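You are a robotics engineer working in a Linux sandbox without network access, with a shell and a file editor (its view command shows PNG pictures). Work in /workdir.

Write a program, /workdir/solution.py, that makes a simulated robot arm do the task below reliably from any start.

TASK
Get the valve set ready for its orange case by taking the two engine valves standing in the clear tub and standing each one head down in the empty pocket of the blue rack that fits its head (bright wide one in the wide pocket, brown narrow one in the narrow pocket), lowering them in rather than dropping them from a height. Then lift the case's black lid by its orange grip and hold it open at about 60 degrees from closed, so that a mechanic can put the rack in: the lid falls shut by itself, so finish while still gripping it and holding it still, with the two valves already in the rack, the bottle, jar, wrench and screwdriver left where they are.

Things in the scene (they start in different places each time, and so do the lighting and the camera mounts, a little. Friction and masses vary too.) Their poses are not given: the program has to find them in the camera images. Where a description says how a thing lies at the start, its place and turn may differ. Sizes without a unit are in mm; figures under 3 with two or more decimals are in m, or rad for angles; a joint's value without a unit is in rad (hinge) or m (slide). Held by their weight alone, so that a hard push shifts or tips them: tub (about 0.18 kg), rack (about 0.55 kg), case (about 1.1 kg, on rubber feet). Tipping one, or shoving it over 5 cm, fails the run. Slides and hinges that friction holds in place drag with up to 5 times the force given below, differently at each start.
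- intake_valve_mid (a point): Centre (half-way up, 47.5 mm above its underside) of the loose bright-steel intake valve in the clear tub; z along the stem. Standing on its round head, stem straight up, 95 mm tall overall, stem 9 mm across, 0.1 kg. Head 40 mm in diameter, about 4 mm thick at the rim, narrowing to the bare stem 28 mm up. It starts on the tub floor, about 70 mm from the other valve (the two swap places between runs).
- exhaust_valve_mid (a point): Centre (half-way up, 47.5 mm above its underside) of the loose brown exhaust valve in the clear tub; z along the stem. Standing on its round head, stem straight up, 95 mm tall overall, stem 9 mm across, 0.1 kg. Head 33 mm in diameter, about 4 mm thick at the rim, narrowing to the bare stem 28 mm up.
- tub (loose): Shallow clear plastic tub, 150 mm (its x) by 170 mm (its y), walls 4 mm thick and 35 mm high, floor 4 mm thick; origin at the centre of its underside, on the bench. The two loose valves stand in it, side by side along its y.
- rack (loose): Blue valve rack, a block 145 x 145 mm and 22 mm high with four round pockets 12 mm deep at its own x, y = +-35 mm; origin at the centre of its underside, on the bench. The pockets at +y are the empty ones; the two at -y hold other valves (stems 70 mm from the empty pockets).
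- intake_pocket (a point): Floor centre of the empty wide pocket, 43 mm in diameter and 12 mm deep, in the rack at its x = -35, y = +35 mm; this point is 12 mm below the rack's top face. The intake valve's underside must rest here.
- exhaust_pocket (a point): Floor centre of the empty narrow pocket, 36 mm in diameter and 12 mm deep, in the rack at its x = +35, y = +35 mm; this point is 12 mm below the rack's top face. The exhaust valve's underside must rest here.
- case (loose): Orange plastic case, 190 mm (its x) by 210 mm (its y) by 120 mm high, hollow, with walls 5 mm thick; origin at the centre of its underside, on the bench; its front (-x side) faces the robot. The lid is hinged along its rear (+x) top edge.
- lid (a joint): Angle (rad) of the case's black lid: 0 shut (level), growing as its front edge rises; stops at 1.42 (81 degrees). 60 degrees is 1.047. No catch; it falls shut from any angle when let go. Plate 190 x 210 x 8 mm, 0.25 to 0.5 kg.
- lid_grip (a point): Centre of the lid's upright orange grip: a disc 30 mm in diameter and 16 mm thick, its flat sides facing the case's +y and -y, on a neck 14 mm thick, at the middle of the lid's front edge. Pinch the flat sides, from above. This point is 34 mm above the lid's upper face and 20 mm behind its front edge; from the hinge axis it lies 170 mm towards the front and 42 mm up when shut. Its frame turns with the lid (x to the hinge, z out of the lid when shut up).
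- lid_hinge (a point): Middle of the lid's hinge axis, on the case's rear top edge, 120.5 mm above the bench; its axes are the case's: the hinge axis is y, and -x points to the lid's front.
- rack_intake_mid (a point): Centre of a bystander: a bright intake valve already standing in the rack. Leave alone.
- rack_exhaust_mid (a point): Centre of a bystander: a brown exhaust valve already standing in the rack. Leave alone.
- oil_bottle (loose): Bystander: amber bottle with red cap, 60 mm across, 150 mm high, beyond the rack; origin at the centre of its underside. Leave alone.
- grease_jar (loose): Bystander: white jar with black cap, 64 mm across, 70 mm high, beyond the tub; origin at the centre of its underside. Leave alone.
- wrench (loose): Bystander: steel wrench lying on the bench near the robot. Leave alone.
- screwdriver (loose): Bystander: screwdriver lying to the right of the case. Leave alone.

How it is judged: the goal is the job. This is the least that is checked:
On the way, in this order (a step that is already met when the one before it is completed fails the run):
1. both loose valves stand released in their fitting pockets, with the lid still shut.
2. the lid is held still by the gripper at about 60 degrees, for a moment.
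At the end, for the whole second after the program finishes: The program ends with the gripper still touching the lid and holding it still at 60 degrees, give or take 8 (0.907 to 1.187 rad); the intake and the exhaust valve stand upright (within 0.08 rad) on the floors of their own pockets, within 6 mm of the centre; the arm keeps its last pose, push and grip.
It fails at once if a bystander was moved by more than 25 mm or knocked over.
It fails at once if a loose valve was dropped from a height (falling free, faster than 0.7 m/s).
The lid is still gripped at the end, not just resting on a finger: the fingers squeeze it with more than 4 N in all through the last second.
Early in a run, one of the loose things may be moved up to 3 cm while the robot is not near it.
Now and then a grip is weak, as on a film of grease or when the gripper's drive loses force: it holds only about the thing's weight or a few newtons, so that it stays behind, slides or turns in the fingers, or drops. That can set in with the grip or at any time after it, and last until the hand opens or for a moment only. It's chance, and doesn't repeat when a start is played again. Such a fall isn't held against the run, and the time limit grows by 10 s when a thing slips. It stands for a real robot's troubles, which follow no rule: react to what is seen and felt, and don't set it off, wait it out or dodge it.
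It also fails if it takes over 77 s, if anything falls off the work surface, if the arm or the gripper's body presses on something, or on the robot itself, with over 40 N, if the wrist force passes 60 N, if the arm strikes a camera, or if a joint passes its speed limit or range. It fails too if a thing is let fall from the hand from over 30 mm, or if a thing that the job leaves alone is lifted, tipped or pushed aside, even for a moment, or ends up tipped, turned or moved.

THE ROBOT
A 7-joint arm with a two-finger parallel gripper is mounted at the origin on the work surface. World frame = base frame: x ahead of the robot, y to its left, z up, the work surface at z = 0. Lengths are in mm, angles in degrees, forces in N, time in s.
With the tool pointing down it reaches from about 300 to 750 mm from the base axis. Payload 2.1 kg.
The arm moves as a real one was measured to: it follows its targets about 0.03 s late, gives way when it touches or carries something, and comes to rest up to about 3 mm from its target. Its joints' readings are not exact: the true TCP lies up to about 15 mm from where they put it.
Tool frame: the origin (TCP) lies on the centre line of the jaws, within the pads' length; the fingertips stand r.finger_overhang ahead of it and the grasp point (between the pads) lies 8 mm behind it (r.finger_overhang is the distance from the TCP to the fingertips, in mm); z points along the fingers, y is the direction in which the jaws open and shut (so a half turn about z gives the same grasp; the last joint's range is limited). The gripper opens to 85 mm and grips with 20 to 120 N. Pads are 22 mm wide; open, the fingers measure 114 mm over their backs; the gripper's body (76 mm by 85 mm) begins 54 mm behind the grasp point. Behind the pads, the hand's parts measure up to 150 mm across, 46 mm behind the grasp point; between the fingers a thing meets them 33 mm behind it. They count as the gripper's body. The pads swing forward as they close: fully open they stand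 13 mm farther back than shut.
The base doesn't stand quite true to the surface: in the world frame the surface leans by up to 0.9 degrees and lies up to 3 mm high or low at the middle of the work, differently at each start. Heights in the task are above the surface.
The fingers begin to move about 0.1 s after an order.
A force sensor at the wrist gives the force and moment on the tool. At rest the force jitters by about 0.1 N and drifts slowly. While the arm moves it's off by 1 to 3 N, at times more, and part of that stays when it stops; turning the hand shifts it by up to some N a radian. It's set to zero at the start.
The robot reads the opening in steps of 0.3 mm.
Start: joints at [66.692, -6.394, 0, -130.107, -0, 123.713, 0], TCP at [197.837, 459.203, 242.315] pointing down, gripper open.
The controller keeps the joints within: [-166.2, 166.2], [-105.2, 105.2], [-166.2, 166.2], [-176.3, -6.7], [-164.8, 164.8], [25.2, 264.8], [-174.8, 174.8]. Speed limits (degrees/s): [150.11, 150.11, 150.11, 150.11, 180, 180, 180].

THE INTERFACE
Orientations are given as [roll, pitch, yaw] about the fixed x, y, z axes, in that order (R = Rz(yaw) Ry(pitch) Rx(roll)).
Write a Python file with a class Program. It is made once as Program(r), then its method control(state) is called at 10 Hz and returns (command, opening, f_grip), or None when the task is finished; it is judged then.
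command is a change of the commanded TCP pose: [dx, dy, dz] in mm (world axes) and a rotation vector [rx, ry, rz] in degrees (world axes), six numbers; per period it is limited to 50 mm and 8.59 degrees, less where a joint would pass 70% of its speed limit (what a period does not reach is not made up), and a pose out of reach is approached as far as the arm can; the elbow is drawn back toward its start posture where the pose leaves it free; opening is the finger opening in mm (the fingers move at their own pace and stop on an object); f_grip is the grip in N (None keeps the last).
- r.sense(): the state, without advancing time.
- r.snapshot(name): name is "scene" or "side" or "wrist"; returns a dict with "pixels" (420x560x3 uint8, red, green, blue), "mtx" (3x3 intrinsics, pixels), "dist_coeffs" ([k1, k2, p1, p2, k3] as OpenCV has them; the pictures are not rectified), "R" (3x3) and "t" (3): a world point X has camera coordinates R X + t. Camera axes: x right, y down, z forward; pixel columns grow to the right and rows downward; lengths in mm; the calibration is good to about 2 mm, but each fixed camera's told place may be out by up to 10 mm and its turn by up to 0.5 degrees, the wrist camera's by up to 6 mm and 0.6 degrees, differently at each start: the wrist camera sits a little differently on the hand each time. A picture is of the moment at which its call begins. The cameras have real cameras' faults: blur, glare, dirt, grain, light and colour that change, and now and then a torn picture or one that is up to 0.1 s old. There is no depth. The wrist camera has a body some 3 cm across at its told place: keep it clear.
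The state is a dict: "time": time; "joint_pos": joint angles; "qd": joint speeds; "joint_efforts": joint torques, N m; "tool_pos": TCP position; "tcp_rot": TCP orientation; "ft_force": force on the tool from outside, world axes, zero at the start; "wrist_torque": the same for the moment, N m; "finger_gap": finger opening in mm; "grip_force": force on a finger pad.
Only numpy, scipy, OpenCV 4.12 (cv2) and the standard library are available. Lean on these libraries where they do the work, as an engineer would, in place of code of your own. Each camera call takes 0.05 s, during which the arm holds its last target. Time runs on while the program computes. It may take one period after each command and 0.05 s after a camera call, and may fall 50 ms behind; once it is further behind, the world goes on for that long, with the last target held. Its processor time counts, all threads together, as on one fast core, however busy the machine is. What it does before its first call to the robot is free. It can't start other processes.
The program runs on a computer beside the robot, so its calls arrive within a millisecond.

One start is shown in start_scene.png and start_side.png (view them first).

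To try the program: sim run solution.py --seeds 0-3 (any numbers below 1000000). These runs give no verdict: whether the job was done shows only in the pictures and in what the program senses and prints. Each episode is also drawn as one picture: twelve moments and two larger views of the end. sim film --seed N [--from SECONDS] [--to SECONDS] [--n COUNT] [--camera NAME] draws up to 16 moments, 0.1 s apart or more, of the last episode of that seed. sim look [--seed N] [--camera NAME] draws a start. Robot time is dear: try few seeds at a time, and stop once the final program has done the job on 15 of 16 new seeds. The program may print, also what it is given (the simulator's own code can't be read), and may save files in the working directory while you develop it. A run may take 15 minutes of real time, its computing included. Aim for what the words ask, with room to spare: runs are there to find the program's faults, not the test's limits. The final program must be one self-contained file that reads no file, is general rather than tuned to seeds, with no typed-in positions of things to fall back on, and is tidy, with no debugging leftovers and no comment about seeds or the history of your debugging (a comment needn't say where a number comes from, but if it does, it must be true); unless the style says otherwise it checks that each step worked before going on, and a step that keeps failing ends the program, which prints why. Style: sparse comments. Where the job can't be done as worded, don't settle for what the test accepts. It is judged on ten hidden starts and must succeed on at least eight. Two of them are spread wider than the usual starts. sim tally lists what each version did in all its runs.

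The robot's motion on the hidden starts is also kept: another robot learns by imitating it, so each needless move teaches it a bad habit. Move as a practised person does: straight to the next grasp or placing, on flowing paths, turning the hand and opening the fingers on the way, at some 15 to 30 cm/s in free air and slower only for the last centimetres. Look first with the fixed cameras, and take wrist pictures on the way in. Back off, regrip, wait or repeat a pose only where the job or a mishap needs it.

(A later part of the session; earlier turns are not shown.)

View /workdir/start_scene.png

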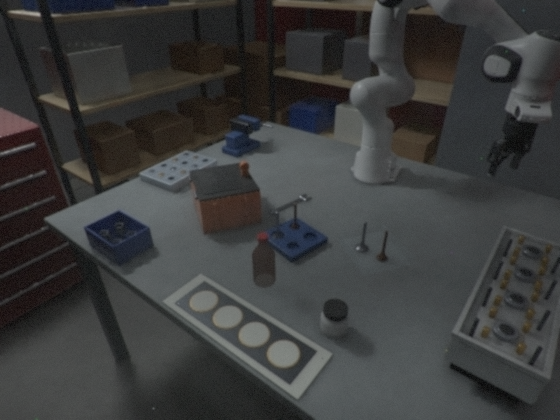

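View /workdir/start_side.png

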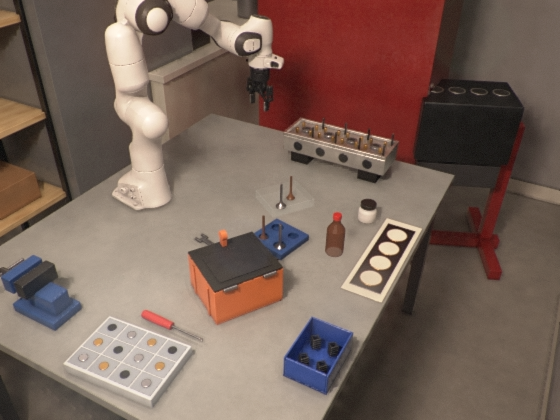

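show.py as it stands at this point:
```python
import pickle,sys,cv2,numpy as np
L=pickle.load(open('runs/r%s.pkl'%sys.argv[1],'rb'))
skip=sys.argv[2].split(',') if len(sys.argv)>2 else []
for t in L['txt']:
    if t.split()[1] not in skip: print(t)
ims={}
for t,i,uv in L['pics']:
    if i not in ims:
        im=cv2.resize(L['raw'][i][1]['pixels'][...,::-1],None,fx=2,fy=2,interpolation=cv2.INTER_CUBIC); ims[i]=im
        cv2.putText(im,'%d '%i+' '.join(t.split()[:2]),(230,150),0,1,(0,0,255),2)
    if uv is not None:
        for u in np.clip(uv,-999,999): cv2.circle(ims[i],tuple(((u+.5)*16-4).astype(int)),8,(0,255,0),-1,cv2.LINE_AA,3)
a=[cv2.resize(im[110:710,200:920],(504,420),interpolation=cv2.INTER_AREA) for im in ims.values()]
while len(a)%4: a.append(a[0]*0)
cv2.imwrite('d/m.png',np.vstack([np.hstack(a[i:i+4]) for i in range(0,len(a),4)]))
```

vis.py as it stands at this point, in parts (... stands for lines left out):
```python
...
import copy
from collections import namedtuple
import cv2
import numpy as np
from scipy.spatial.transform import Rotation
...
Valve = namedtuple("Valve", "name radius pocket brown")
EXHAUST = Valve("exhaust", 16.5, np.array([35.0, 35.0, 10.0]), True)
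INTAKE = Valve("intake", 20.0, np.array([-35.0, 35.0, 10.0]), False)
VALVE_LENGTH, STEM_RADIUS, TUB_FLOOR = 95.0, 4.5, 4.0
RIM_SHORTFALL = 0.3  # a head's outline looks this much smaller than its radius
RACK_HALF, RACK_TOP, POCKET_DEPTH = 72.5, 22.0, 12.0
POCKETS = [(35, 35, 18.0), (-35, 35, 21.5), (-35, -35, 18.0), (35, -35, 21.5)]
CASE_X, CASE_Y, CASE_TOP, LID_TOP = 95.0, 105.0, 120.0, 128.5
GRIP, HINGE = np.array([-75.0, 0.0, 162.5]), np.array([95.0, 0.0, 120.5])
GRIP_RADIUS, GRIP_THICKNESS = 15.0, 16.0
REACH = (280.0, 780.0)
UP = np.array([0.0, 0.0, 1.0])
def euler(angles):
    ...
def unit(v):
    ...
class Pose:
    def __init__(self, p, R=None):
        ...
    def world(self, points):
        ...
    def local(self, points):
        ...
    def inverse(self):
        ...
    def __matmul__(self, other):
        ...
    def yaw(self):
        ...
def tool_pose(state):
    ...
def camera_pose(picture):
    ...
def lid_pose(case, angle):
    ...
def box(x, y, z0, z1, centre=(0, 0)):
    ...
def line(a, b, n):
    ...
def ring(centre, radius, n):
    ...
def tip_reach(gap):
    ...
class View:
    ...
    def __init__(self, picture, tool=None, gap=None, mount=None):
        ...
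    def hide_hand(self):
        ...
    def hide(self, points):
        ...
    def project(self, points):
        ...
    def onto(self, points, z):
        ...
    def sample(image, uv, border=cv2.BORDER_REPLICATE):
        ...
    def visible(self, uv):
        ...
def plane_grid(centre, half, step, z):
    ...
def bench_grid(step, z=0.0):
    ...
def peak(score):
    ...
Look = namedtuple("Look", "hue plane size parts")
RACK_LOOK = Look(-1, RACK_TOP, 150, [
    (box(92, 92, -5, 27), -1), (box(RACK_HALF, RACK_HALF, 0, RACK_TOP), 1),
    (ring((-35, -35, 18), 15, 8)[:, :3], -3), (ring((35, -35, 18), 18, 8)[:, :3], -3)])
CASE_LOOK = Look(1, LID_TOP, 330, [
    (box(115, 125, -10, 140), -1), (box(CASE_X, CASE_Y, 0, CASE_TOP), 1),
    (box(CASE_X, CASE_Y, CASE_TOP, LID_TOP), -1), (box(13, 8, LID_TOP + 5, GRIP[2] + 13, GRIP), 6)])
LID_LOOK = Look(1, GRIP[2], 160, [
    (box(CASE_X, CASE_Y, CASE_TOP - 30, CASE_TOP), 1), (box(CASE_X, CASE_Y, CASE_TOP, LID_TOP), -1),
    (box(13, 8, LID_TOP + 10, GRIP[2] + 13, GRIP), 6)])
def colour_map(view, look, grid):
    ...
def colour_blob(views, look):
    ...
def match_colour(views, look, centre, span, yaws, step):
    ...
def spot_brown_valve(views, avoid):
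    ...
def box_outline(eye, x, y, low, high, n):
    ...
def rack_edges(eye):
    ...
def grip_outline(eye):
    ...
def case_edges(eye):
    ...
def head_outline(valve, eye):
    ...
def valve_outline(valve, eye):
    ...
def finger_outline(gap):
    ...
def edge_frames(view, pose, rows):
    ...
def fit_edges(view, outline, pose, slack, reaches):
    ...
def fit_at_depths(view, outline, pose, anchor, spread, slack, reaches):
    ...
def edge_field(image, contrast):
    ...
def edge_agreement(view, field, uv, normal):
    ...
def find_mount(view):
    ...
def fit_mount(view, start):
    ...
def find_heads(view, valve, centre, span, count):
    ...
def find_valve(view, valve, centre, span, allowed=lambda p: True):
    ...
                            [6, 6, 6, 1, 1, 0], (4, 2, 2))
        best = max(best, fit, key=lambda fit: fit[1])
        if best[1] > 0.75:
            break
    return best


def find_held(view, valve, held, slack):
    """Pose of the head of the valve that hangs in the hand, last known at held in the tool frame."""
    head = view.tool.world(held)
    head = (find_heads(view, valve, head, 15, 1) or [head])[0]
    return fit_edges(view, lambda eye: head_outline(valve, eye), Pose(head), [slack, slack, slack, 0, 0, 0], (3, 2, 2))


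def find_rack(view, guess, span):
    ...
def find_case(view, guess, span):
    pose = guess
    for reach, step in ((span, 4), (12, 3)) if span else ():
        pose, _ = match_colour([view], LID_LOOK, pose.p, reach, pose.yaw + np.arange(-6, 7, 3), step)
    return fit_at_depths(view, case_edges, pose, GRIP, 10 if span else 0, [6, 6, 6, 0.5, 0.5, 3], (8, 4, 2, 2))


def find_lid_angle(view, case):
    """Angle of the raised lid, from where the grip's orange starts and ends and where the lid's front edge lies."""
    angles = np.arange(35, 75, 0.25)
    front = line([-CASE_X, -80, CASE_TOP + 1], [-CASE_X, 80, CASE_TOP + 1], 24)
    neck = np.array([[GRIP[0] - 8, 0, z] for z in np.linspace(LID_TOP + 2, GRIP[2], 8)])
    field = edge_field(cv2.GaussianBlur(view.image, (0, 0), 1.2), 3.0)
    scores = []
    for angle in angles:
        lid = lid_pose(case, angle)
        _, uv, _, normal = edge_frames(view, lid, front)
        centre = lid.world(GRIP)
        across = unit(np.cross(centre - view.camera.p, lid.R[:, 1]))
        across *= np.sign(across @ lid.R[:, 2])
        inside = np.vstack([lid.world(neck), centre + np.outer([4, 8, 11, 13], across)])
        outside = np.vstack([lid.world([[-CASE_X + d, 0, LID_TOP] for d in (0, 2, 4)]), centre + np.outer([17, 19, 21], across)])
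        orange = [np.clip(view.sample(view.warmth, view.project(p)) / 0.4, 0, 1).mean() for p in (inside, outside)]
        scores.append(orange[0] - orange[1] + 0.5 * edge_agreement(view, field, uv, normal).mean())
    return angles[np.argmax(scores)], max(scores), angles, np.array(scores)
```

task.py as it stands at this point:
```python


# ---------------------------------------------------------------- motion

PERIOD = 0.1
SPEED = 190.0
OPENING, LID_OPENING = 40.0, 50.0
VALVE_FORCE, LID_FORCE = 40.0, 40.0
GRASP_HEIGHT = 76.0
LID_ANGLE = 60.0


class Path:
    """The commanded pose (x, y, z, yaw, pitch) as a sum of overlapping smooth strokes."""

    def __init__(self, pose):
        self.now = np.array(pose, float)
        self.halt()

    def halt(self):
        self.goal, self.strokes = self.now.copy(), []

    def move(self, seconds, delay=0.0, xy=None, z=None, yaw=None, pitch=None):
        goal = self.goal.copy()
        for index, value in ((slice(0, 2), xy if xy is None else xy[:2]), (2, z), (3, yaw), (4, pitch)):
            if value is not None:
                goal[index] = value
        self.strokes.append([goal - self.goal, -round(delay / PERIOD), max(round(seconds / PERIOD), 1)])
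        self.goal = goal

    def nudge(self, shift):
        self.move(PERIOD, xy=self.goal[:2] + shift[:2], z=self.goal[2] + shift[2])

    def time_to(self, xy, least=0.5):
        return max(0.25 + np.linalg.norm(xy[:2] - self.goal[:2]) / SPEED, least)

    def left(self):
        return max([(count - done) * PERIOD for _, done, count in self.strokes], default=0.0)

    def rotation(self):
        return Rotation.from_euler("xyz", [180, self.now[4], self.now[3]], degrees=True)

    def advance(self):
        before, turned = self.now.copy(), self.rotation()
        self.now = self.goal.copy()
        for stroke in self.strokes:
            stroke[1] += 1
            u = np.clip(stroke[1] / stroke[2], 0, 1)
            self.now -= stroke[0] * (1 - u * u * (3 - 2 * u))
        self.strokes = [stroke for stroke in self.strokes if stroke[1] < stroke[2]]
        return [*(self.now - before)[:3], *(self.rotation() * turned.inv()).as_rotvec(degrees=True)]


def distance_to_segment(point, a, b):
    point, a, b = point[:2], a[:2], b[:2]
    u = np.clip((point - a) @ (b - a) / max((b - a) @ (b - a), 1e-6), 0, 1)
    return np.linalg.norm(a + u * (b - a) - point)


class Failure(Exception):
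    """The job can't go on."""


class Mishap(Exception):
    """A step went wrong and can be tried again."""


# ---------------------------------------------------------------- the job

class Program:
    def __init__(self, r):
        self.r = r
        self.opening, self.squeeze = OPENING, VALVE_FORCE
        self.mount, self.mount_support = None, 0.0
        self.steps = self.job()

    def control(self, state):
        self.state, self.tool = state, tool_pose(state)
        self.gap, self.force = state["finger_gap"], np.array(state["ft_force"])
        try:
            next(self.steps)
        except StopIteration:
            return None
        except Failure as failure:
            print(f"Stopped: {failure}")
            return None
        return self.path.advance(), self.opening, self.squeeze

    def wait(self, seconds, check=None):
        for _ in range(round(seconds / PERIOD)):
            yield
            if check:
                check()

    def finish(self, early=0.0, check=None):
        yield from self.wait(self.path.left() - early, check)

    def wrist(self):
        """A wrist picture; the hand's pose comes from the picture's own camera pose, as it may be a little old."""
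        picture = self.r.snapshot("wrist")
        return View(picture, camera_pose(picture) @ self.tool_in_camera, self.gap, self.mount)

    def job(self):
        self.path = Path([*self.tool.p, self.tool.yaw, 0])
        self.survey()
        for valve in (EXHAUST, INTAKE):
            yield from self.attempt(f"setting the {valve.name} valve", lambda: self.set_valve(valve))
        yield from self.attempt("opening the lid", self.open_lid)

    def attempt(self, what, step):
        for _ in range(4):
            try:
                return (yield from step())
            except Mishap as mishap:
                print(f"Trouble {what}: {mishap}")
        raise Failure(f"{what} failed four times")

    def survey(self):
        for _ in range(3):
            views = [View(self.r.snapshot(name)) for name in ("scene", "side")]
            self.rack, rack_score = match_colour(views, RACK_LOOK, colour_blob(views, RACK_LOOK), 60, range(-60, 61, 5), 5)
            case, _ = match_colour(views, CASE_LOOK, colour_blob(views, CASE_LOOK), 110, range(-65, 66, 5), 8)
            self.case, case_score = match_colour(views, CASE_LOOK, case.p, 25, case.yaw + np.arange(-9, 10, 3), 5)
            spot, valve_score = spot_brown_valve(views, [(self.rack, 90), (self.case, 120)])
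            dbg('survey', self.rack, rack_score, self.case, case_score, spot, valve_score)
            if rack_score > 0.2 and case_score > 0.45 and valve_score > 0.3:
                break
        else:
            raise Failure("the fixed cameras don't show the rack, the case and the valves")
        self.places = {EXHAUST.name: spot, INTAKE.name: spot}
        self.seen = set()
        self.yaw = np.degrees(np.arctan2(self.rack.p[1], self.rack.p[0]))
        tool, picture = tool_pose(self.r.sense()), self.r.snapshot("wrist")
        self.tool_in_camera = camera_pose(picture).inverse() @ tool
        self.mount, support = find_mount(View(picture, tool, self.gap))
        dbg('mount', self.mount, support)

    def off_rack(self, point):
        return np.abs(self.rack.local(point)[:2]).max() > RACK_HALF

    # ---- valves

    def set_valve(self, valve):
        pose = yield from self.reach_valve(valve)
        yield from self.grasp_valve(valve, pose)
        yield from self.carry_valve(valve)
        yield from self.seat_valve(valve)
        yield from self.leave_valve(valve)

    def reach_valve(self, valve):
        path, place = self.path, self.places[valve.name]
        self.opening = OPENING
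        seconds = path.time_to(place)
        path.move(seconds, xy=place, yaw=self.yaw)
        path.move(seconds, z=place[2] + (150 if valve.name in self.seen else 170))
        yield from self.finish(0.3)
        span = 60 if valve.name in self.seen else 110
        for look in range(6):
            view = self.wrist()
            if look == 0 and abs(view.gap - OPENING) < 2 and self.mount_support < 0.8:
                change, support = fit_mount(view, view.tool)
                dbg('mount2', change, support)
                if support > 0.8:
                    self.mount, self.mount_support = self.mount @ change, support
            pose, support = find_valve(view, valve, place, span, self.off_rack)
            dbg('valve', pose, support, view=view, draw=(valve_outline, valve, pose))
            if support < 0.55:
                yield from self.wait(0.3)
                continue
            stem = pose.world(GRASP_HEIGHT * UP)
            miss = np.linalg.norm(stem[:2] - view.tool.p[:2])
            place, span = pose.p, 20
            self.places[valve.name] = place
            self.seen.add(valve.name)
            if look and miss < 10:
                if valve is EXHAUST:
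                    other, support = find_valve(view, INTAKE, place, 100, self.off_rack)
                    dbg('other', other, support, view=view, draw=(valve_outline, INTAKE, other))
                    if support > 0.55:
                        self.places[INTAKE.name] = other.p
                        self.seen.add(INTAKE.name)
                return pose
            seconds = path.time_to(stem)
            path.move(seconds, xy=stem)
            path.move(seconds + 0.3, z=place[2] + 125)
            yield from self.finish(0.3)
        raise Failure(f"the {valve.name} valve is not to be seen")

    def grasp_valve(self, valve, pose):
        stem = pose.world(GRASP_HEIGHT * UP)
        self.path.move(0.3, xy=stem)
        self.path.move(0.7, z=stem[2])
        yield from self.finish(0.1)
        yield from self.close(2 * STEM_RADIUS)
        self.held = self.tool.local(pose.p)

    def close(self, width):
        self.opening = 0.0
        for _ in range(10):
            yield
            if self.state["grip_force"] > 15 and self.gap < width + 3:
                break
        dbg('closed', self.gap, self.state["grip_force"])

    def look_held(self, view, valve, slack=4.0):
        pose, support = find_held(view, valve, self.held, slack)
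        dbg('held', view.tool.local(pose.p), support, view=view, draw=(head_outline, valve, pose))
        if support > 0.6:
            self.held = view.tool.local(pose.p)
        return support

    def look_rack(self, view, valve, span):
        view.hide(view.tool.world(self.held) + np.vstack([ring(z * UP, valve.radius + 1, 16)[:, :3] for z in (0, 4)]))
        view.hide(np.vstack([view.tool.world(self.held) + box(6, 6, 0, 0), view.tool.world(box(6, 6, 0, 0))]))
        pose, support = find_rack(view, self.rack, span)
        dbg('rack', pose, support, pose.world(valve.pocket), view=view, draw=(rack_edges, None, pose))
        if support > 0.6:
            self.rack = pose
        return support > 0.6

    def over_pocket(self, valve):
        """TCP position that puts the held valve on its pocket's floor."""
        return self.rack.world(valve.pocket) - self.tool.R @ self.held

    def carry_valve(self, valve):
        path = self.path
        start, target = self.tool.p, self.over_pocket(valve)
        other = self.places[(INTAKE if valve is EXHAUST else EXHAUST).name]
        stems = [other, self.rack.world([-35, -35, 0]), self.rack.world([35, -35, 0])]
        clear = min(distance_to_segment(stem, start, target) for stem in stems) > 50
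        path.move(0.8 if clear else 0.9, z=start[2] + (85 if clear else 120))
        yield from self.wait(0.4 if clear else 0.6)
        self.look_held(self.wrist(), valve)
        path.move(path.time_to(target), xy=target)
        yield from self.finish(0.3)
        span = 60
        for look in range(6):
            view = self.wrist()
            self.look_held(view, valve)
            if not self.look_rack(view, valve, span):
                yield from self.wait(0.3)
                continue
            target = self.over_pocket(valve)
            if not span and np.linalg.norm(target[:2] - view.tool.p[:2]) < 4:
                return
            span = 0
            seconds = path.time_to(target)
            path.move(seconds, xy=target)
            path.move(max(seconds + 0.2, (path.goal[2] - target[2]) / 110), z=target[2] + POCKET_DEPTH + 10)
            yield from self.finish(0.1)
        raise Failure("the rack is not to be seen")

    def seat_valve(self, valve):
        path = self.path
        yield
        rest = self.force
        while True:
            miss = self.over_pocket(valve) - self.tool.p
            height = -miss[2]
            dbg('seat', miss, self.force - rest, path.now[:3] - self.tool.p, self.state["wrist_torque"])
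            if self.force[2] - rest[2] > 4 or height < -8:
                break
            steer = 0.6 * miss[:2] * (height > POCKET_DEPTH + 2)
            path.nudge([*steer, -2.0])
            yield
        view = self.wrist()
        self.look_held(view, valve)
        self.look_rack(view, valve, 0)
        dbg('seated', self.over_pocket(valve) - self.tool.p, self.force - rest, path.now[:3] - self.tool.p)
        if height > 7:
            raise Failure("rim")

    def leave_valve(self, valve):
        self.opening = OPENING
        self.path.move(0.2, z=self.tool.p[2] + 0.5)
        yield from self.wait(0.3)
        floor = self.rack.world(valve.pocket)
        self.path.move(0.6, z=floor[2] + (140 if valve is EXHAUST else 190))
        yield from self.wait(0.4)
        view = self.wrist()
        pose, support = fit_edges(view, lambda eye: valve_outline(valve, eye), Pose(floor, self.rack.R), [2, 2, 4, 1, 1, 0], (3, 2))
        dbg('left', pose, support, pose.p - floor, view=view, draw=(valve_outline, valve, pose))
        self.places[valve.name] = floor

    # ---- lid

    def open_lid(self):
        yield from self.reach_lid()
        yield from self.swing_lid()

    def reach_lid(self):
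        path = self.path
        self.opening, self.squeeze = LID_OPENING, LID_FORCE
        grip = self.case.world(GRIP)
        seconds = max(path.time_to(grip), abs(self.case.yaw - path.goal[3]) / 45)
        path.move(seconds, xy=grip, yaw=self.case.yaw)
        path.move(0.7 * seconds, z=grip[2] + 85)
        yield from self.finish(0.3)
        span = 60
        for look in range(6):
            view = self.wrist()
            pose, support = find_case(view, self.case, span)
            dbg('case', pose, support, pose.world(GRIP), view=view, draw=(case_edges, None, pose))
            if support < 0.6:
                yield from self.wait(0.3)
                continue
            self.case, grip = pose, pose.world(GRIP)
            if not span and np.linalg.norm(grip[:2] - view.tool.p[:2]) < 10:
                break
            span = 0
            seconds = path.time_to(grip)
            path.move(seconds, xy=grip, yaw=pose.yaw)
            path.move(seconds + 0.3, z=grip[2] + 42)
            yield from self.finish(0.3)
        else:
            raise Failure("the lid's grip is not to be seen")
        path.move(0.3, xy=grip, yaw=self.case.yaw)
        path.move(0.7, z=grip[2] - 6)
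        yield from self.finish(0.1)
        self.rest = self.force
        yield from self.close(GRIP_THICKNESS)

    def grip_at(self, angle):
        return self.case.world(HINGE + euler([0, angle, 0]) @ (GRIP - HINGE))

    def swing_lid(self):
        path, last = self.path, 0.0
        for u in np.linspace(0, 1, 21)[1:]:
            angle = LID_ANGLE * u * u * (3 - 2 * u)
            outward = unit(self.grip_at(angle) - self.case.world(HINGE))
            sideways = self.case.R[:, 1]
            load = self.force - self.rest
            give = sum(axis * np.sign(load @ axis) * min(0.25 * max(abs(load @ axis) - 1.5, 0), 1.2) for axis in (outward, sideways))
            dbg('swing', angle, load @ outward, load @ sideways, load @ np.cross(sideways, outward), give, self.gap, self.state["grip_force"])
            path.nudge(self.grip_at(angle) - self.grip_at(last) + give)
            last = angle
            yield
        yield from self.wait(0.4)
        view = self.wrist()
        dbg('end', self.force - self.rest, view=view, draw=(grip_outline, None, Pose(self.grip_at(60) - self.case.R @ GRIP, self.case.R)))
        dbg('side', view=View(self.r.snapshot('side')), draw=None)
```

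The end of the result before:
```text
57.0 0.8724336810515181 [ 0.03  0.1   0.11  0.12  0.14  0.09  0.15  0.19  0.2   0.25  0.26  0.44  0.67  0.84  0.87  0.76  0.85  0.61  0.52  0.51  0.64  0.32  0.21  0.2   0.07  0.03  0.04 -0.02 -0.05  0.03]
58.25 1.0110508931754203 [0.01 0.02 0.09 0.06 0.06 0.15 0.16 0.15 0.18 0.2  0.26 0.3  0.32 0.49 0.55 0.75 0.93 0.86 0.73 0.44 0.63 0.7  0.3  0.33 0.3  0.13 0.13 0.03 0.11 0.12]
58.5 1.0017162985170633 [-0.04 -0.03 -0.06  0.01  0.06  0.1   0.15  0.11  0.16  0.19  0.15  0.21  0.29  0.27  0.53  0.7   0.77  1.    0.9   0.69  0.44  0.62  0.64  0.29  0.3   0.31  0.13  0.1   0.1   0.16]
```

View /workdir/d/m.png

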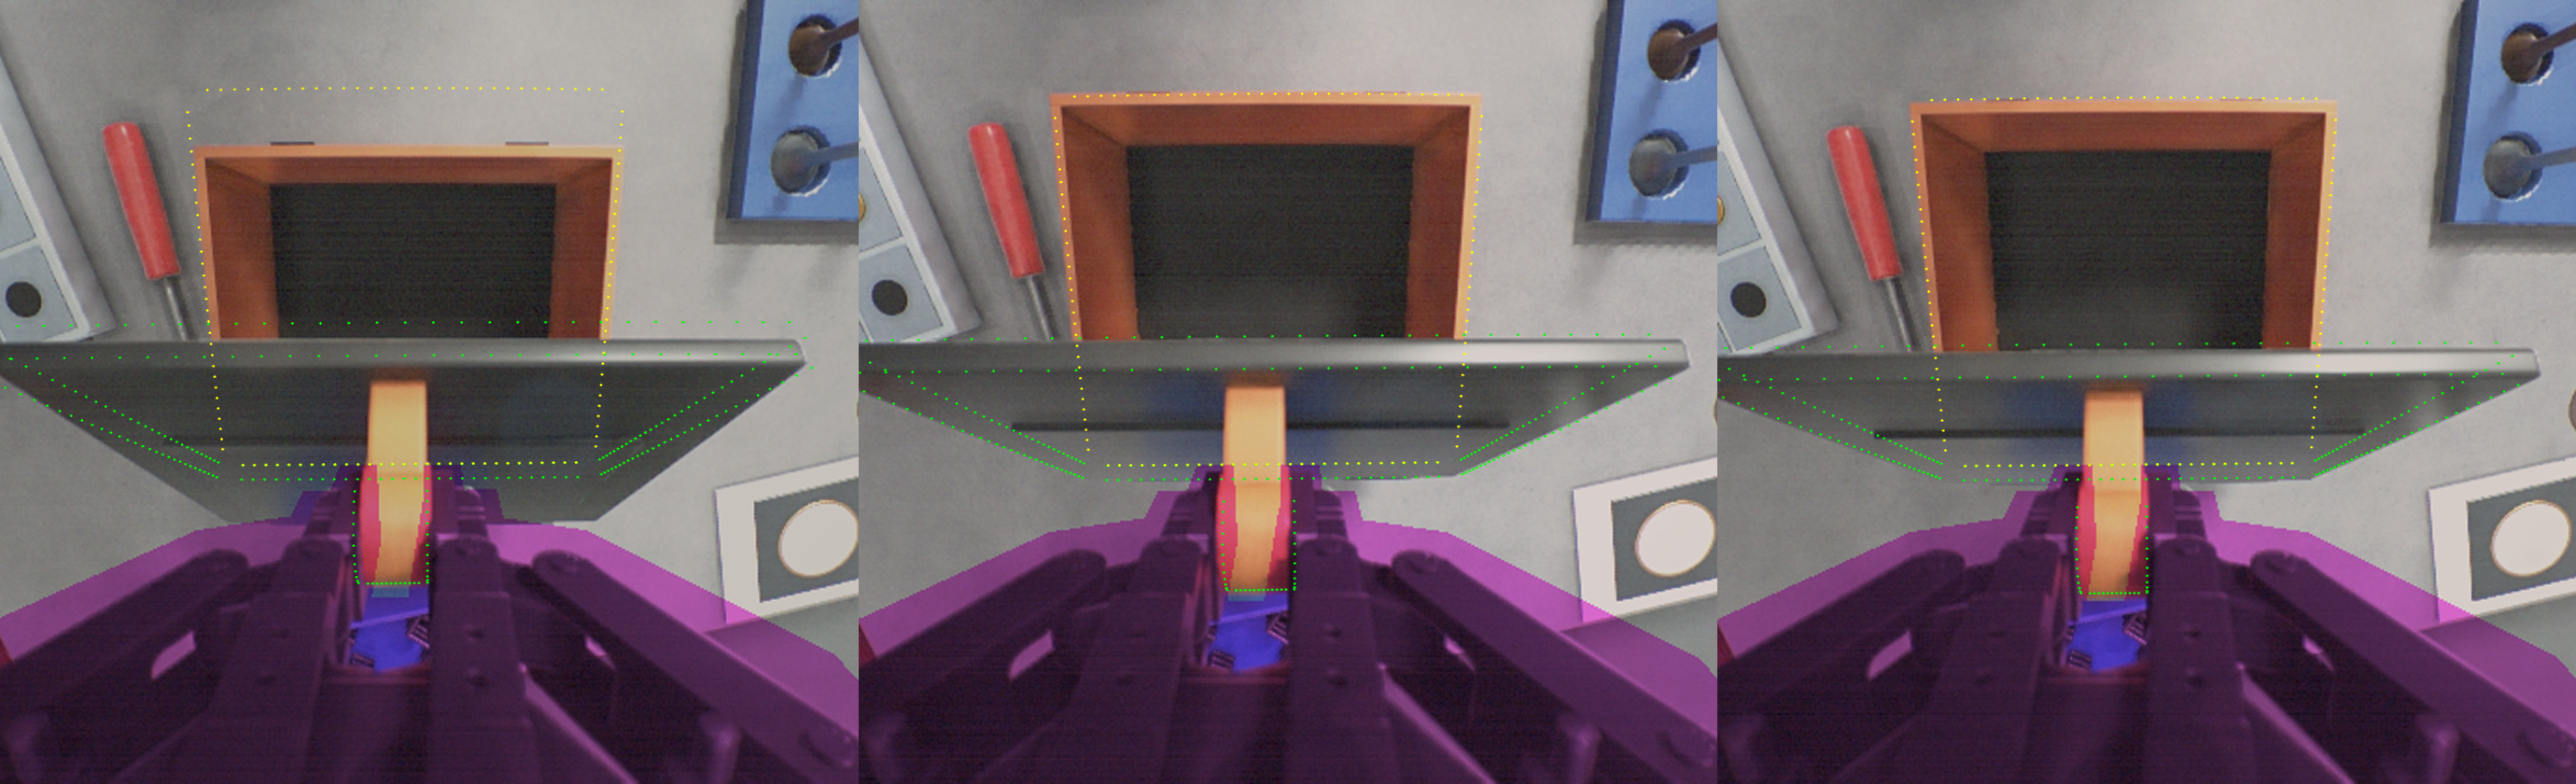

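```bash
cd /workdir; python3 - <<'E'
s=open('vis.py').read()
a=s.index("def find_lid_angle")
s=s[:a]+'''def orange_step(view, inside, outside):
    """1 where the inside points show orange and the outside points don't."""
    shares = [np.clip(view.sample(view.warmth, view.project(p)) / 0.4, 0, 1).mean(-1) for p in (inside, outside)]
    return shares[0] - shares[1]


def find_open_case(view, case):
    """The case's pose, allowing for a slide along its depth, from its orange front edge."""
    slides = np.arange(-15.0, 50.0)
    edge = box_outline(case.local(view.camera.p), CASE_X, CASE_Y, 0, CASE_TOP, 20)[40:60, :3]
    inside, outside = (case.world(edge + (slides[:, None, None] + d) * [1, 0, 0]) for d in (2.5, -2.5))
    score = orange_step(view, inside, outside) * view.visible(view.project(outside)).mean(-1)
    return case @ Pose([slides[score.argmax()], 0, 0]) if score.max() > 0.5 else case


def find_lid_angle(view, case):
    """Angle of the raised lid, from where the grip's orange starts and ends, and a score up to 1."""
    angles = np.arange(35, 75, 0.25)
    inside, outside = [], []
    neck = [[GRIP[0] - 8, 0, z] for z in np.linspace(LID_TOP + 2, GRIP[2], 8)]
    before_neck = [[-CASE_X + d, 0, LID_TOP] for d in (1, 3, 5)]
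    for angle in angles:
        lid = lid_pose(case, angle)
        centre = lid.world(GRIP)
        across = unit(np.cross(centre - view.camera.p, lid.R[:, 1]))
        across *= np.sign(across @ lid.R[:, 2])
        inside.append(np.vstack([lid.world(neck), centre + np.outer([8, 11, 12.5, 13.5, 14.5], across)]))
        outside.append(np.vstack([lid.world(before_neck), centre + np.outer([15.5, 16.5, 18, 21], across)]))
    score = orange_step(view, np.array(inside), np.array(outside))
    return angles[score > score.max() - 0.03].mean(), score.max()
'''
open('vis.py','w').write(s)

s=open('task.py').read()
s=s.replace("VALVE_FORCE, LID_FORCE = 40.0, 40.0","VALVE_FORCE, LID_FORCE = 40.0, 22.0").replace("LID_ANGLE = 60.0","LID_ANGLE, WRIST_TURN, PINCH_DEPTH = 60.0, 33.0, 6.0")
a=s.index("    # ---- valves")
s=s[:a]+'''    # ---- valves

    def set_valve(self, valve):
        pose = yield from self.reach_valve(valve)
        if self.in_pocket(valve, pose):
            return
        try:
            yield from self.grasp_valve(valve, pose)
            yield from self.carry_valve(valve)
            yield from self.seat_valve(valve)
        except Mishap:
            self.path.halt()
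            self.opening = OPENING
            yield from self.wait(0.3)
            raise
        yield from self.leave_valve(valve)

    def in_pocket(self, valve, pose):
        offset = self.rack.local(pose.p) - valve.pocket
        return np.linalg.norm(offset[:2]) < 4 and abs(offset[2]) < 7 and pose.R[:, 2] @ self.rack.R[:, 2] > 0.997

    def not_bystander(self, point):
        x, y, _ = self.rack.local(point)
        return np.hypot(abs(x) - 35, y + 35) > 30

    def reach_valve(self, valve):
        """Come in above the valve, steering by wrist pictures; returns the valve's pose."""
        path, place = self.path, self.places[valve.name]
        known = valve.name in self.seen
        self.opening, self.squeeze = OPENING, VALVE_FORCE
        seconds = path.time_to(place)
        path.move(seconds, xy=place, yaw=self.yaw)
        path.move(max(seconds, abs(path.goal[2] - 160) / SPEED + 0.3), z=place[2] + (150 if known else 170))
        yield from self.finish(0.3)
        span, steered = (60 if known else 110), False
        for _ in range(6):
            view = self.wrist()
            self.refine_mount(view)
            pose, support = find_valve(view, valve, place, span, self.not_bystander)
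            dbg('valve', pose, support, view=view, draw=(valve_outline, valve, pose))
            if support < 0.55:
                span = 110
                yield from self.wait(0.3)
                continue
            stem = pose.world(GRASP_HEIGHT * UP)
            place, span = pose.p, 20
            self.places[valve.name] = place
            self.seen.add(valve.name)
            if steered and np.linalg.norm(stem[:2] - path.goal[:2]) < 6:
                if INTAKE.name not in self.seen:
                    self.note_valve(view, INTAKE, place)
                return pose
            seconds, steered = path.time_to(stem), True
            path.move(seconds, xy=stem)
            path.move(seconds + 0.3, z=place[2] + 125)
            yield from self.finish(0.3)
        raise Failure(f"the {valve.name} valve is not to be seen")

    def refine_mount(self, view):
        if self.mount_support < 0.8 and abs(view.gap - OPENING) < 1:
            change, support = fit_mount(view, view.tool)
            if support < 0.8:
                change, support = find_mount(view)
            dbg('mount2', change, support)
            if support > 0.8:
                self.mount, self.mount_support = self.mount @ change, support

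    def note_valve(self, view, valve, near):
        pose, support = find_valve(view, valve, near, 100, self.not_bystander)
        dbg('other', pose, support, view=view, draw=(valve_outline, valve, pose))
        if support > 0.55:
            self.places[valve.name] = pose.p
            self.seen.add(valve.name)

    def grasp_valve(self, valve, pose):
        stem = pose.world(GRASP_HEIGHT * UP)
        self.path.move(0.3, xy=stem)
        self.path.move(0.7, z=stem[2])
        yield from self.finish(0.1, self.guard())
        yield from self.close(2 * STEM_RADIUS)
        self.held = self.tool.local(pose.p)

    def guard(self):
        rest = self.force

        def check():
            if np.linalg.norm(self.force - rest) > 10:
                raise Mishap("the hand ran into something")
        return check

    def close(self, width):
        self.opening = 0.0
        for _ in range(9):
            yield
            if self.state["grip_force"] > 15 and self.gap < width + 3:
                break
        dbg('closed', self.gap, self.state["grip_force"])
        if abs(self.gap - width) > 3 or self.state["grip_force"] <= 15:
            raise Mishap("no firm grip")

    def look_held(self, view, valve):
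        pose, support = find_held(view, valve, self.held)
        held = view.tool.local(pose.p)
        dbg('held', held, support, view=view, draw=(head_outline, valve, pose))
        if support > 0.6:
            if np.linalg.norm(held - self.held) > 7:
                self.squeeze = 2 * VALVE_FORCE
            self.held = held

    def look_rack(self, view, valve, span):
        head = view.tool.world(self.held)
        view.hide(head + np.vstack([ring(z * UP, valve.radius + 1, 16)[:, :3] for z in (0, 4)]))
        view.hide(np.vstack([head + box(6, 6, 0, 0), view.tool.world(box(6, 6, 0, 0))]))
        pose, support = find_rack(view, self.rack, span)
        dbg('rack', pose, support, pose.world(valve.pocket), view=view, draw=(rack_edges, None, pose))
        if support > 0.6:
            self.rack = pose
        return support > 0.6

    def over_pocket(self, valve):
        """TCP position that puts the held valve on its pocket's floor."""
        return self.rack.world(valve.pocket) - self.tool.R @ self.held

    def check_held(self, valve):
        if self.gap < STEM_RADIUS:
            raise Mishap("it slipped out of the fingers")
        self.places[valve.name][:2] = self.tool.world(self.held)[:2]

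    def carry_valve(self, valve):
        path = self.path
        check = lambda: self.check_held(valve)
        start, target = self.tool.p, self.over_pocket(valve)
        other = self.places[(INTAKE if valve is EXHAUST else EXHAUST).name]
        stems = [other, self.rack.world([-35, -35, 0]), self.rack.world([35, -35, 0])]
        clear = min(distance_to_segment(stem, start, target) for stem in stems) > 50
        path.move(0.8 if clear else 0.9, z=start[2] + (85 if clear else 120))
        yield from self.wait(0.4 if clear else 0.6, check)
        self.look_held(self.wrist(), valve)
        path.move(path.time_to(target), xy=target)
        yield from self.finish(0.3, check)
        span = 60
        for _ in range(6):
            view = self.wrist()
            self.look_held(view, valve)
            if not self.look_rack(view, valve, span):
                span = 60
                yield from self.wait(0.3, check)
                continue
            target = self.over_pocket(valve)
            if not span and np.linalg.norm(target[:2] - path.goal[:2]) < 4:
                return
            span = 0
            seconds = path.time_to(target)
            path.move(seconds, xy=target)
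            path.move(max(seconds + 0.2, (path.goal[2] - target[2]) / 110), z=target[2] + POCKET_DEPTH + 10)
            yield from self.finish(0.1, check)
        raise Failure("the rack is not to be seen")

    def seat_valve(self, valve):
        """Lower the head into its pocket by feel; if it lands on the rim, look again and try beside that spot."""
        path = self.path
        for offset in [(0, 0), (0, 0), (1.5, 0), (-1.5, 0), (0, 1.5), (0, -1.5)]:
            path.move(0.2, xy=self.over_pocket(valve)[:2] + offset)
            path.move(0.2, z=path.goal[2] - 2)
            yield from self.wait(0.2)
            rest = self.force
            while True:
                self.check_held(valve)
                miss = self.over_pocket(valve) + [*offset, 0] - self.tool.p
                height = -miss[2]
                dbg('seat', miss, self.force - rest, path.now[:3] - self.tool.p)
                if self.force[2] - rest[2] > 2 or height < -5:
                    break
                path.nudge([*0.35 * miss[:2] * (height > POCKET_DEPTH), -2.0])
                yield
            dbg('seated', miss, self.force - rest)
            if height < POCKET_DEPTH / 2:
                return
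            path.move(0.3, z=self.tool.p[2] + 8)
            yield from self.wait(0.4)
            view = self.wrist()
            self.look_held(view, valve)
            self.look_rack(view, valve, 0)
        raise Failure(f"the {valve.name} valve won't go into its pocket")

    def leave_valve(self, valve):
        floor = self.rack.world(valve.pocket)
        self.places[valve.name] = floor
        self.opening = OPENING
        self.path.move(0.2, z=self.tool.p[2] + 0.5)
        yield from self.wait(0.3)
        self.path.move(0.6, z=floor[2] + (140 if valve is EXHAUST else 190))
        yield from self.wait(0.4)
        for _ in range(3):
            view = self.wrist()
            pose, support = fit_edges(view, lambda eye: valve_outline(valve, eye), Pose(floor, self.rack.R),
                                      [2, 2, 3, 1, 1, 0], (3, 2))
            dbg('left', pose, support, pose.p - floor, view=view, draw=(valve_outline, valve, pose))
            if support > 0.5 and self.in_pocket(valve, pose):
                return
            yield from self.wait(0.2)
        raise Mishap("it doesn't stand in its pocket")

    # ---- lid

    def open_lid(self):
        self.angle = 0.0
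        try:
            yield from self.reach_lid()
            yield from self.close(GRIP_THICKNESS)
            yield from self.swing_lid(LID_ANGLE + 1)
            yield from self.hold_lid()
        except Mishap:
            self.path.halt()
            if self.angle and self.gap > GRIP_THICKNESS - 3:
                yield from self.swing_lid(0.0)
            self.opening = LID_OPENING
            yield from self.wait(0.3)
            self.path.move(0.5, z=max(self.path.goal[2], self.case.world(GRIP)[2] + 85))
            yield from self.finish(0.2)
            raise

    def pitch_at(self, angle):
        """The hand leans back for reach, and turns with the lid late in the swing, where pad friction would drag the case."""
        return self.lean + np.clip(angle - (LID_ANGLE - WRIST_TURN), 0, WRIST_TURN + 5)

    def pinch_at(self, angle):
        fingers = euler([180, self.pitch_at(angle), self.case.yaw])[:, 2]
        return lid_pose(self.case, angle).world(GRIP) + PINCH_DEPTH * fingers

    def reach_lid(self):
        path = self.path
        self.opening, self.squeeze = LID_OPENING, LID_FORCE
        self.lean = -np.clip(0.17 * (np.linalg.norm(self.case.world(GRIP)[:2]) - 410), 0, 45)
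        pinch = self.pinch_at(0)
        seconds = max(path.time_to(pinch), np.hypot(self.case.yaw - path.goal[3], self.lean - path.goal[4]) / 35)
        path.move(seconds, xy=pinch, yaw=self.case.yaw, pitch=self.lean)
        path.move(0.7 * seconds if pinch[2] + 85 > path.goal[2] else seconds, z=pinch[2] + 85)
        yield from self.finish(0.3)
        span = 60
        for _ in range(6):
            view = self.wrist()
            pose, support = find_case(view, self.case, span)
            dbg('case', pose, support, pose.world(GRIP), self.lean, view=view, draw=(case_edges, None, pose))
            if support < 0.6:
                span = 80
                yield from self.wait(0.3)
                continue
            self.case = pose
            pinch = self.pinch_at(0)
            if not span and np.linalg.norm(pinch[:2] - path.goal[:2]) < 6:
                break
            span = 0
            seconds = path.time_to(pinch)
            path.move(seconds, xy=pinch, yaw=pose.yaw)
            path.move(seconds + 0.3, z=pinch[2] + 48)
            yield from self.finish(0.3)
        else:
            raise Failure("the lid's grip is not to be seen")
        path.move(0.3, xy=pinch, yaw=self.case.yaw)
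        path.move(0.7, z=pinch[2])
        yield from self.finish(0.1, self.guard())

    def check_pinch(self):
        if self.gap < GRIP_THICKNESS - 3:
            raise Mishap("the grip slipped out of the fingers")
        if self.state["grip_force"] < 10:
            raise Mishap("the fingers lost their force")

    def swing_lid(self, goal):
        """Follow the grip's arc, giving way to any load that the hinge would have to bear."""
        start = self.angle
        if not start:
            self.rest = self.force
        for u in np.linspace(0, 1, 5 + round(abs(goal - start) / 4))[1:]:
            angle = start + (goal - start) * u * u * (3 - 2 * u)
            outward, sideways = unit(lid_pose(self.case, angle).R @ (GRIP - HINGE)), self.case.R[:, 1]
            load = self.force - self.rest
            opening_way = np.cross(sideways, outward)
            give = sum(axis * np.sign(load @ axis) * np.clip(0.25 * (abs(load @ axis) - 1.5), 0, 1.2)
                       for axis in (outward, sideways))
            dbg('swing', angle, load @ outward, load @ sideways, load @ opening_way, give, self.gap, self.state["grip_force"], self.path.now[:3] - self.tool.p)
            if not goal and angle < 10 and load @ opening_way > 5:
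                return
            self.path.nudge(self.pinch_at(angle) - self.pinch_at(self.angle) + give)
            self.path.move(PERIOD, pitch=self.pitch_at(angle))
            self.angle = angle
            yield
            if goal:
                self.check_pinch()

    def hold_lid(self):
        """Finish once two pictures in a row show the lid still, at its angle and well between the pads."""
        last = None
        for _ in range(6):
            yield from self.wait(0.3, self.check_pinch)
            view = self.wrist()
            case = find_open_case(view, self.case)
            angle, score = find_lid_angle(view, case)
            slid = view.tool.local(lid_pose(case, angle).world(GRIP)) + PINCH_DEPTH * UP
            dbg('end', angle, score, self.case.local(case.p), slid, self.force - self.rest, view=view, draw=(case_edges, None, lid_pose(case, angle)))
            if score < 0.5:
                continue
            if np.linalg.norm(slid) > 11:
                raise Mishap("the grip slides in the fingers")
            if abs(angle - LID_ANGLE) > 3.5:
                self.case, self.angle, last = case, angle, None
                yield from self.swing_lid(LID_ANGLE)
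            elif last is not None and abs(angle - last) < 0.4:
                print(f"Both valves are in the rack and the lid is held at {angle:.0f} degrees.")
                return
            else:
                last = angle
        raise Mishap("the lid isn't seen to stand still at its angle")
'''
open('task.py','w').write(s)
s=open('vis.py').read()
s=s.replace("def find_held(view, valve, held, slack):","def find_held(view, valve, held):").replace("[slack, slack, slack, 0, 0, 0]","[4, 4, 4, 0, 0, 0]")
open('vis.py','w').write(s)
E
cat vis.py task.py dbg.py > dev.py; sim run dev.py --seeds 3-5; for i in 3 4 5; do python3 show.py $i seat; cp d/m.png d/m$i.png; done
```

```text
seed 3: ran (21.7 s, 0.15 s of it while the program computed)
  peaks (forces smoothed over 0.04 s; joint_speed as a share of its limit): {'wrist_N': 6.6, 'joint_speed': 0.59}
  printed:
    Both valves are in the rack and the lid is held at 59 degrees.
    log 3
seed 4: ran (21.83 s, 0.08 s of it while the program computed)
  peaks (forces smoothed over 0.04 s; joint_speed as a share of its limit): {'wrist_N': 5.95, 'joint_speed': 0.38}
  printed:
    Stopped: the lid's grip is not to be seen
    log 4
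seed 5: ran (22.65 s, 0.1 s of it while the program computed)
  peaks (forces smoothed over 0.04 s; joint_speed as a share of its limit): {'wrist_N': 4.52, 'joint_speed': 0.25}
  printed:
    Stopped: the intake valve won't go into its pocket
    log 5
seed 3 drawn, picture: /workdir/pics/film_13_3.png
seed 4 drawn, picture: /workdir/pics/film_13_4.png
seed 5 drawn, picture: /workdir/pics/film_13_5.png
3 run
0.00 survey [475.   5.   0.][  0.   0. -10.] 0.57 [ 507. -273.    0.][  0.   0. -42.] 0.82 [468. 244.   4.] 0.99
0.00 mount [ 1.5 -0.9 -3.2][-0.  0. -0.] 0.65
2.10 mount2 [-0.2  0.2  0.4][0. 0. 0.] 1.00
2.10 valve [465.9 251.   -0.1][ 0.4 -1.5 -0. ] 1.00
2.65 valve [465.1 251.2   2.1][ 0.4 -1.7 -0. ] 0.99
2.65 other [489.4 179.3   3.8][ 0.7 -1.3 -0. ] 0.93
3.70 closed 7.84 38.88
4.30 held [ 0.3  0.3 75.1] 1.00
5.45 held [ 0.6  0.2 75.6] 1.00
5.45 rack [468.4   7.4   1.1][-0.1 -0.7 -6.9] 0.91 [507.2  38.   11.4]
6.40 held [-0.1  0.1 74.1] 0.94
6.40 rack [467.2   8.1   1.5][-0.2 -1.5 -6.9] 0.88 [505.8  38.7  12.3]
7.75 seated [-0.7 -0.2 -0.6] [-0.7 -0.7  4.8]
8.45 left [506.4  36.8  11.2][-0.9 -1.4 -6.8] 0.82 [ 0.6 -1.9 -1.1]
9.20 valve [489.2 178.3   2. ][ 0.3 -1.4 -0. ] 0.71
9.75 valve [489.3 178.8   2. ][ 0.1 -1.5  0. ] 0.91
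10.80 closed 7.84 39.77
11.20 held [ 0.6  0.1 72.3] 1.00
11.95 held [ 0.4  0.2 71.6] 0.94
11.95 rack [467.9   8.7   2.1][-0.2 -0.6 -6.9] 0.79 [437.3  47.8  11.6]
12.60 held [-0.   0.1 70.7] 1.00
12.60 rack [466.7   9.    2. ][-0.4 -1.3 -6.8] 0.91 [435.9  48.   11. ]
14.05 seated [-1.   0.1  0.2] [-0.9 -0.3  6.6]
14.75 left [436.7  46.   11.2][-0.5 -1.8 -6.8] 0.79 [ 0.8 -2.   0.2]
16.20 case [ 527.6 -284.3    1. ][  0.7  -0.4 -41.7] 0.90 [ 469.4 -235.1  162.9] -15.86
16.75 case [ 527.3 -284.2    1.7][  0.5  -0.9 -41.7] 0.94 [ 468.4 -233.7  163. ] -15.86
17.80 closed 15.68 24.74
17.80 swing 0.49 0.00 0.00 0.00 [0. 0. 0.] 15.68 24.74 [-0.  -0.8  0.5]
17.90 swing 1.89 -0.11 -0.03 -1.48 [0. 0. 0.] 15.68 24.61 [ 0.2 -1.1  1.9]
18.00 swing 4.08 -0.20 0.33 -3.35 [0. 0. 0.] 15.68 24.80 [ 0.7 -1.6  5. ]
18.10 swing 6.97 -0.87 -0.04 -5.10 [0. 0. 0.] 15.68 25.44 [ 1.4 -2.2  7.3]
18.20 swing 10.45 -0.61 0.08 -4.23 [0. 0. 0.] 15.68 25.13 [ 1.7 -2.3  7.2]
18.30 swing 14.41 -1.38 0.90 -4.08 [0. 0. 0.] 15.68 24.50 [ 1.9 -2.2  6.3]
18.40 swing 18.74 -0.70 -0.55 -4.67 [0. 0. 0.] 15.68 24.60 [ 2.5 -2.6  6.8]
18.50 swing 23.34 -0.50 -0.16 -4.01 [0. 0. 0.] 15.68 24.67 [ 3.4 -3.   7.5]
18.60 swing 28.09 -0.91 -0.06 -4.57 [0. 0. 0.] 15.68 24.40 [ 3.9 -3.2  7.2]
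18.70 swing 32.91 -3.13 -0.01 -5.12 [ 0.2 -0.2 -0.3] 15.68 23.25 [ 4.8 -3.7  6.6]
18.80 swing 37.66 -2.44 -0.71 -4.75 [ 0.1 -0.1 -0.2] 15.68 24.03 [ 7.9 -5.7  8.5]
18.90 swing 42.26 -2.50 -0.23 -2.75 [ 0.1 -0.1 -0.2] 15.68 23.17 [ 7.5 -4.5  5.8]
19.00 swing 46.59 1.98 -2.30 -3.16 [-0.2 -0.1  0.1] 15.68 23.48 [ 7.2 -4.   4.6]
19.10 swing 50.55 1.96 -2.49 -3.65 [-0.2 -0.2  0.1] 15.68 23.72 [ 7.3 -4.1  4.6]
19.20 swing 54.03 1.78 -2.13 -3.19 [-0.1 -0.1  0.1] 15.68 23.35 [ 7.4 -4.2  4.1]
19.30 swing 56.92 1.80 -1.81 -3.25 [-0.1 -0.   0.1] 15.68 23.21 [ 7.2 -3.7  3.5]
19.40 swing 59.11 3.24 -2.49 -2.86 [-0.3 -0.1  0.4] 15.68 23.50 [ 6.6 -3.2  3. ]
19.50 swing 60.51 1.03 -1.99 -3.08 [-0.1 -0.1 -0. ] 15.68 23.31 [ 5.6 -2.8  2.9]
19.60 swing 61.00 1.96 -2.32 -3.77 [-0.2 -0.1  0.1] 15.68 23.08 [ 4.7 -2.1  2.3]
20.00 end 59.00 0.57 [ 2. -0.  0.] [-1.9 -1.7  0.6] [-3.6  1.2 -1.2]
20.35 end 59.00 0.57 [ 2. -0.  0.] [-1.9 -1.7  0.6] [-3.8  1.1 -1.4]
0.00 survey [432.  88.   0.][ 0.  0. 15.] 0.50 [ 539. -166.    0.][  0.   0. -14.] 0.73 [664. 244.   4.] 0.99
0.00 mount [ 0.5 -0.4  3.4][-0.   0.  -0.2] 0.74
2.93 mount2 [-0.1 -0.2  0.4][0. 0. 0.] 0.95
2.93 valve [683.3 251.4   5.1][-0.2 -0.3  0. ] 1.00
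3.48 valve [681.8 250.7   8. ][-0.2 -0.7  0. ] 0.97
3.48 other [630.2 196.8  11. ][-0.3 -0.9  0. ] 0.94
4.53 closed 7.84 38.97
5.13 held [-0.8  0.3 73. ] 1.00
6.48 held [-0.8  0.3 72.4] 1.00
6.48 rack [456.8  95.6   8. ][-0.3 -0.1 16.7] 0.96 [480.3 139.2  17.9]
7.43 held [-1.9  0.1 70.9] 1.00
7.43 rack [455.8  96.3   8.4][-0.2 -0.5 16.8] 0.85 [479.1 140.   18.6]
8.88 seated [-0.7 -0.2  0.6] [-0.9 -0.4  5.4]
9.58 left [479.2 139.2  20.3][-0.7 -0.5 16.8] 0.74 [ 0.1 -0.8  1.7]
10.43 valve [630.4 197.4  11.2][-0.3 -0.4  0. ] 0.93
10.98 valve [630.3 197.1  10.9][-0.2 -0.9  0. ] 0.99
12.03 closed 7.56 40.96
12.63 held [-0.1  0.3 75. ] 1.00
13.88 held [ 0.   0.3 74.9] 1.00
13.88 rack [456.5  95.9   9.1][-0.1 -0.2 16.7] 0.96 [412.8 119.3  19. ]
14.83 held [-0.5  0.1 73.8] 1.00
14.83 rack [456.   96.8   9.4][-0.2 -0.1 15.8] 0.85 [412.8 121.   19.2]
16.28 seated [-0.4 -0.2  1. ] [-2.7 -0.3  6.8]
16.98 left [412.2 120.1  21.2][-0.3 -0.6 15.8] 0.89 [-0.5 -0.9  2. ]
18.43 case [ 537.  -114.1   -9.9][ 0.   0.1 -3.1] 0.21 [ 462.4 -110.1  152.7] -13.45
18.78 case [535.4 -86.8   5.1][-0.2  0.1 -2.8] 0.16 [460.6 -82.5 167.7] -13.45
19.13 case [538.1 -88.4   0.8][-0.   0.  -2.1] 0.17 [463.2 -85.6 163.3] -13.45
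19.48 case [538.2 -86.9   0.3][ 0.   0.1 -1.4] 0.16 [463.4 -85.1 162.9] -13.45
19.83 case [539.4 -86.3  -1.1][ 0.   0.  -1.6] 0.18 [464.6 -84.3 161.4] -13.45
20.18 case [533.3 -86.3   9.6][ 0.   0.1 -0.6] 0.15 [458.5 -85.6 172.2] -13.45
0.00 survey [576.  27.   0.][ 0.  0. -5.] 0.59 [ 560. -233.    0.][ 0.  0. -1.] 0.78 [652. 268.   4.] 0.96
0.00 mount [-3.1 -1.5  0.2][0.  0.  0.3] 0.62
2.75 mount2 [ 0.5 -0.4  2.1][0.  0.  0.1] 1.00
2.75 valve [667.1 276.5  11.9][0.9 0.4 0. ] 0.90
3.30 valve [666.6 275.7  12.5][ 0.9 -1.1 -0. ] 0.99
3.30 other [624.5 342.   13.3][ 0.8 -1.1 -0. ] 0.93
4.35 closed 7.84 38.91
4.75 held [ 0.3 -0.3 74.2] 1.00
5.90 held [ 0.3 -0.3 74.3] 1.00
5.90 rack [588.6  32.2   6.7][ 0.  -0.5 -3.1] 0.93 [625.4  65.2  17. ]
6.55 held [-0.2 -0.4 72.9] 1.00
6.55 rack [588.1  32.3   6.5][ 0.4 -0.8 -3.1] 0.95 [624.8  65.3  17.3]
8.00 seated [-0.6 -0.1 -0. ] [-0.7 -0.1  5.4]
8.70 left [624.2  64.8  19.8][ 0.3 -0.9 -3.1] 0.77 [-0.6 -0.5  2.5]
10.15 valve [624.5 341.6  17.8][0.5 0.3 0. ] 0.86
10.70 valve [625.2 342.5  14.4][ 0.9 -1.2 -0. ] 0.97
11.75 closed 7.56 39.83
12.15 held [ 0.6 -0.  75.5] 1.00
13.60 held [ 0.5 -0.1 75.4] 1.00
13.60 rack [588.7  32.7   5.9][-0.3 -0.2 -3.2] 0.89 [555.7  69.7  15.6]
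14.35 held [-5.3 -1.  74.5] 0.70
14.35 rack [588.   33.    6.1][-0.1 -0.1 -3.5] 0.94 [555.1  70.1  15.9]
15.00 held [-10.3  -0.3  72.7] 0.59
15.00 rack [587.7  33.2   6.4][-0.  -0.4 -3.1] 0.93 [554.5  70.   16.1]
15.65 seated [  0.2  -0.1 -12.3] [-0.1 -0.7  2.3]
16.05 held [-10.7  -0.5  72.5] 0.60
16.05 rack [586.9  33.7   6.8][-0.  -0.5 -2.2] 0.86 [553.2  70.1  16.5]
16.70 seated [ -0.5   0.1 -13.5] [-0.5 -0.   2.7]
17.10 held [-15.    0.3  71.2] 0.63
17.10 rack [587.5  33.2   6.7][-0.1 -0.8 -2.9] 0.87 [554.1  69.9  16.1]
17.75 seated [ -0.5   0.1 -14.9] [-0.1 -0.3  2.6]
18.15 held [-21.4   0.9  67.2] 0.68
18.15 rack [587.6  33.    6.5][-0.1 -0.9 -2.9] 0.93 [554.3  69.8  15.9]
18.80 seated [ -0.4   0.1 -18.8] [-0.2 -0.5  3.1]
19.20 held [-25.3   1.1  64.7] 0.84
19.20 rack [587.8  32.9   6.6][ 0.1 -1.  -3. ] 0.96 [554.5  69.7  16.1]
19.85 seated [ -0.5   0.  -20.8] [-0.3 -0.   2.6]
20.25 held [-30.1   2.5  64.1] 0.87
20.25 rack [588.   32.9   6.6][ 0.2 -1.1 -3. ] 0.94 [554.7  69.7  16.1]
20.90 seated [ -0.5  -0.3 -21.3] [-0.6 -0.2  2.7]
21.30 held [-34.7   1.2  63.8] 0.94
21.30 rack [588.   32.8   6.5][ 0.3 -1.  -3.1] 0.96 [554.7  69.6  16.1]
```

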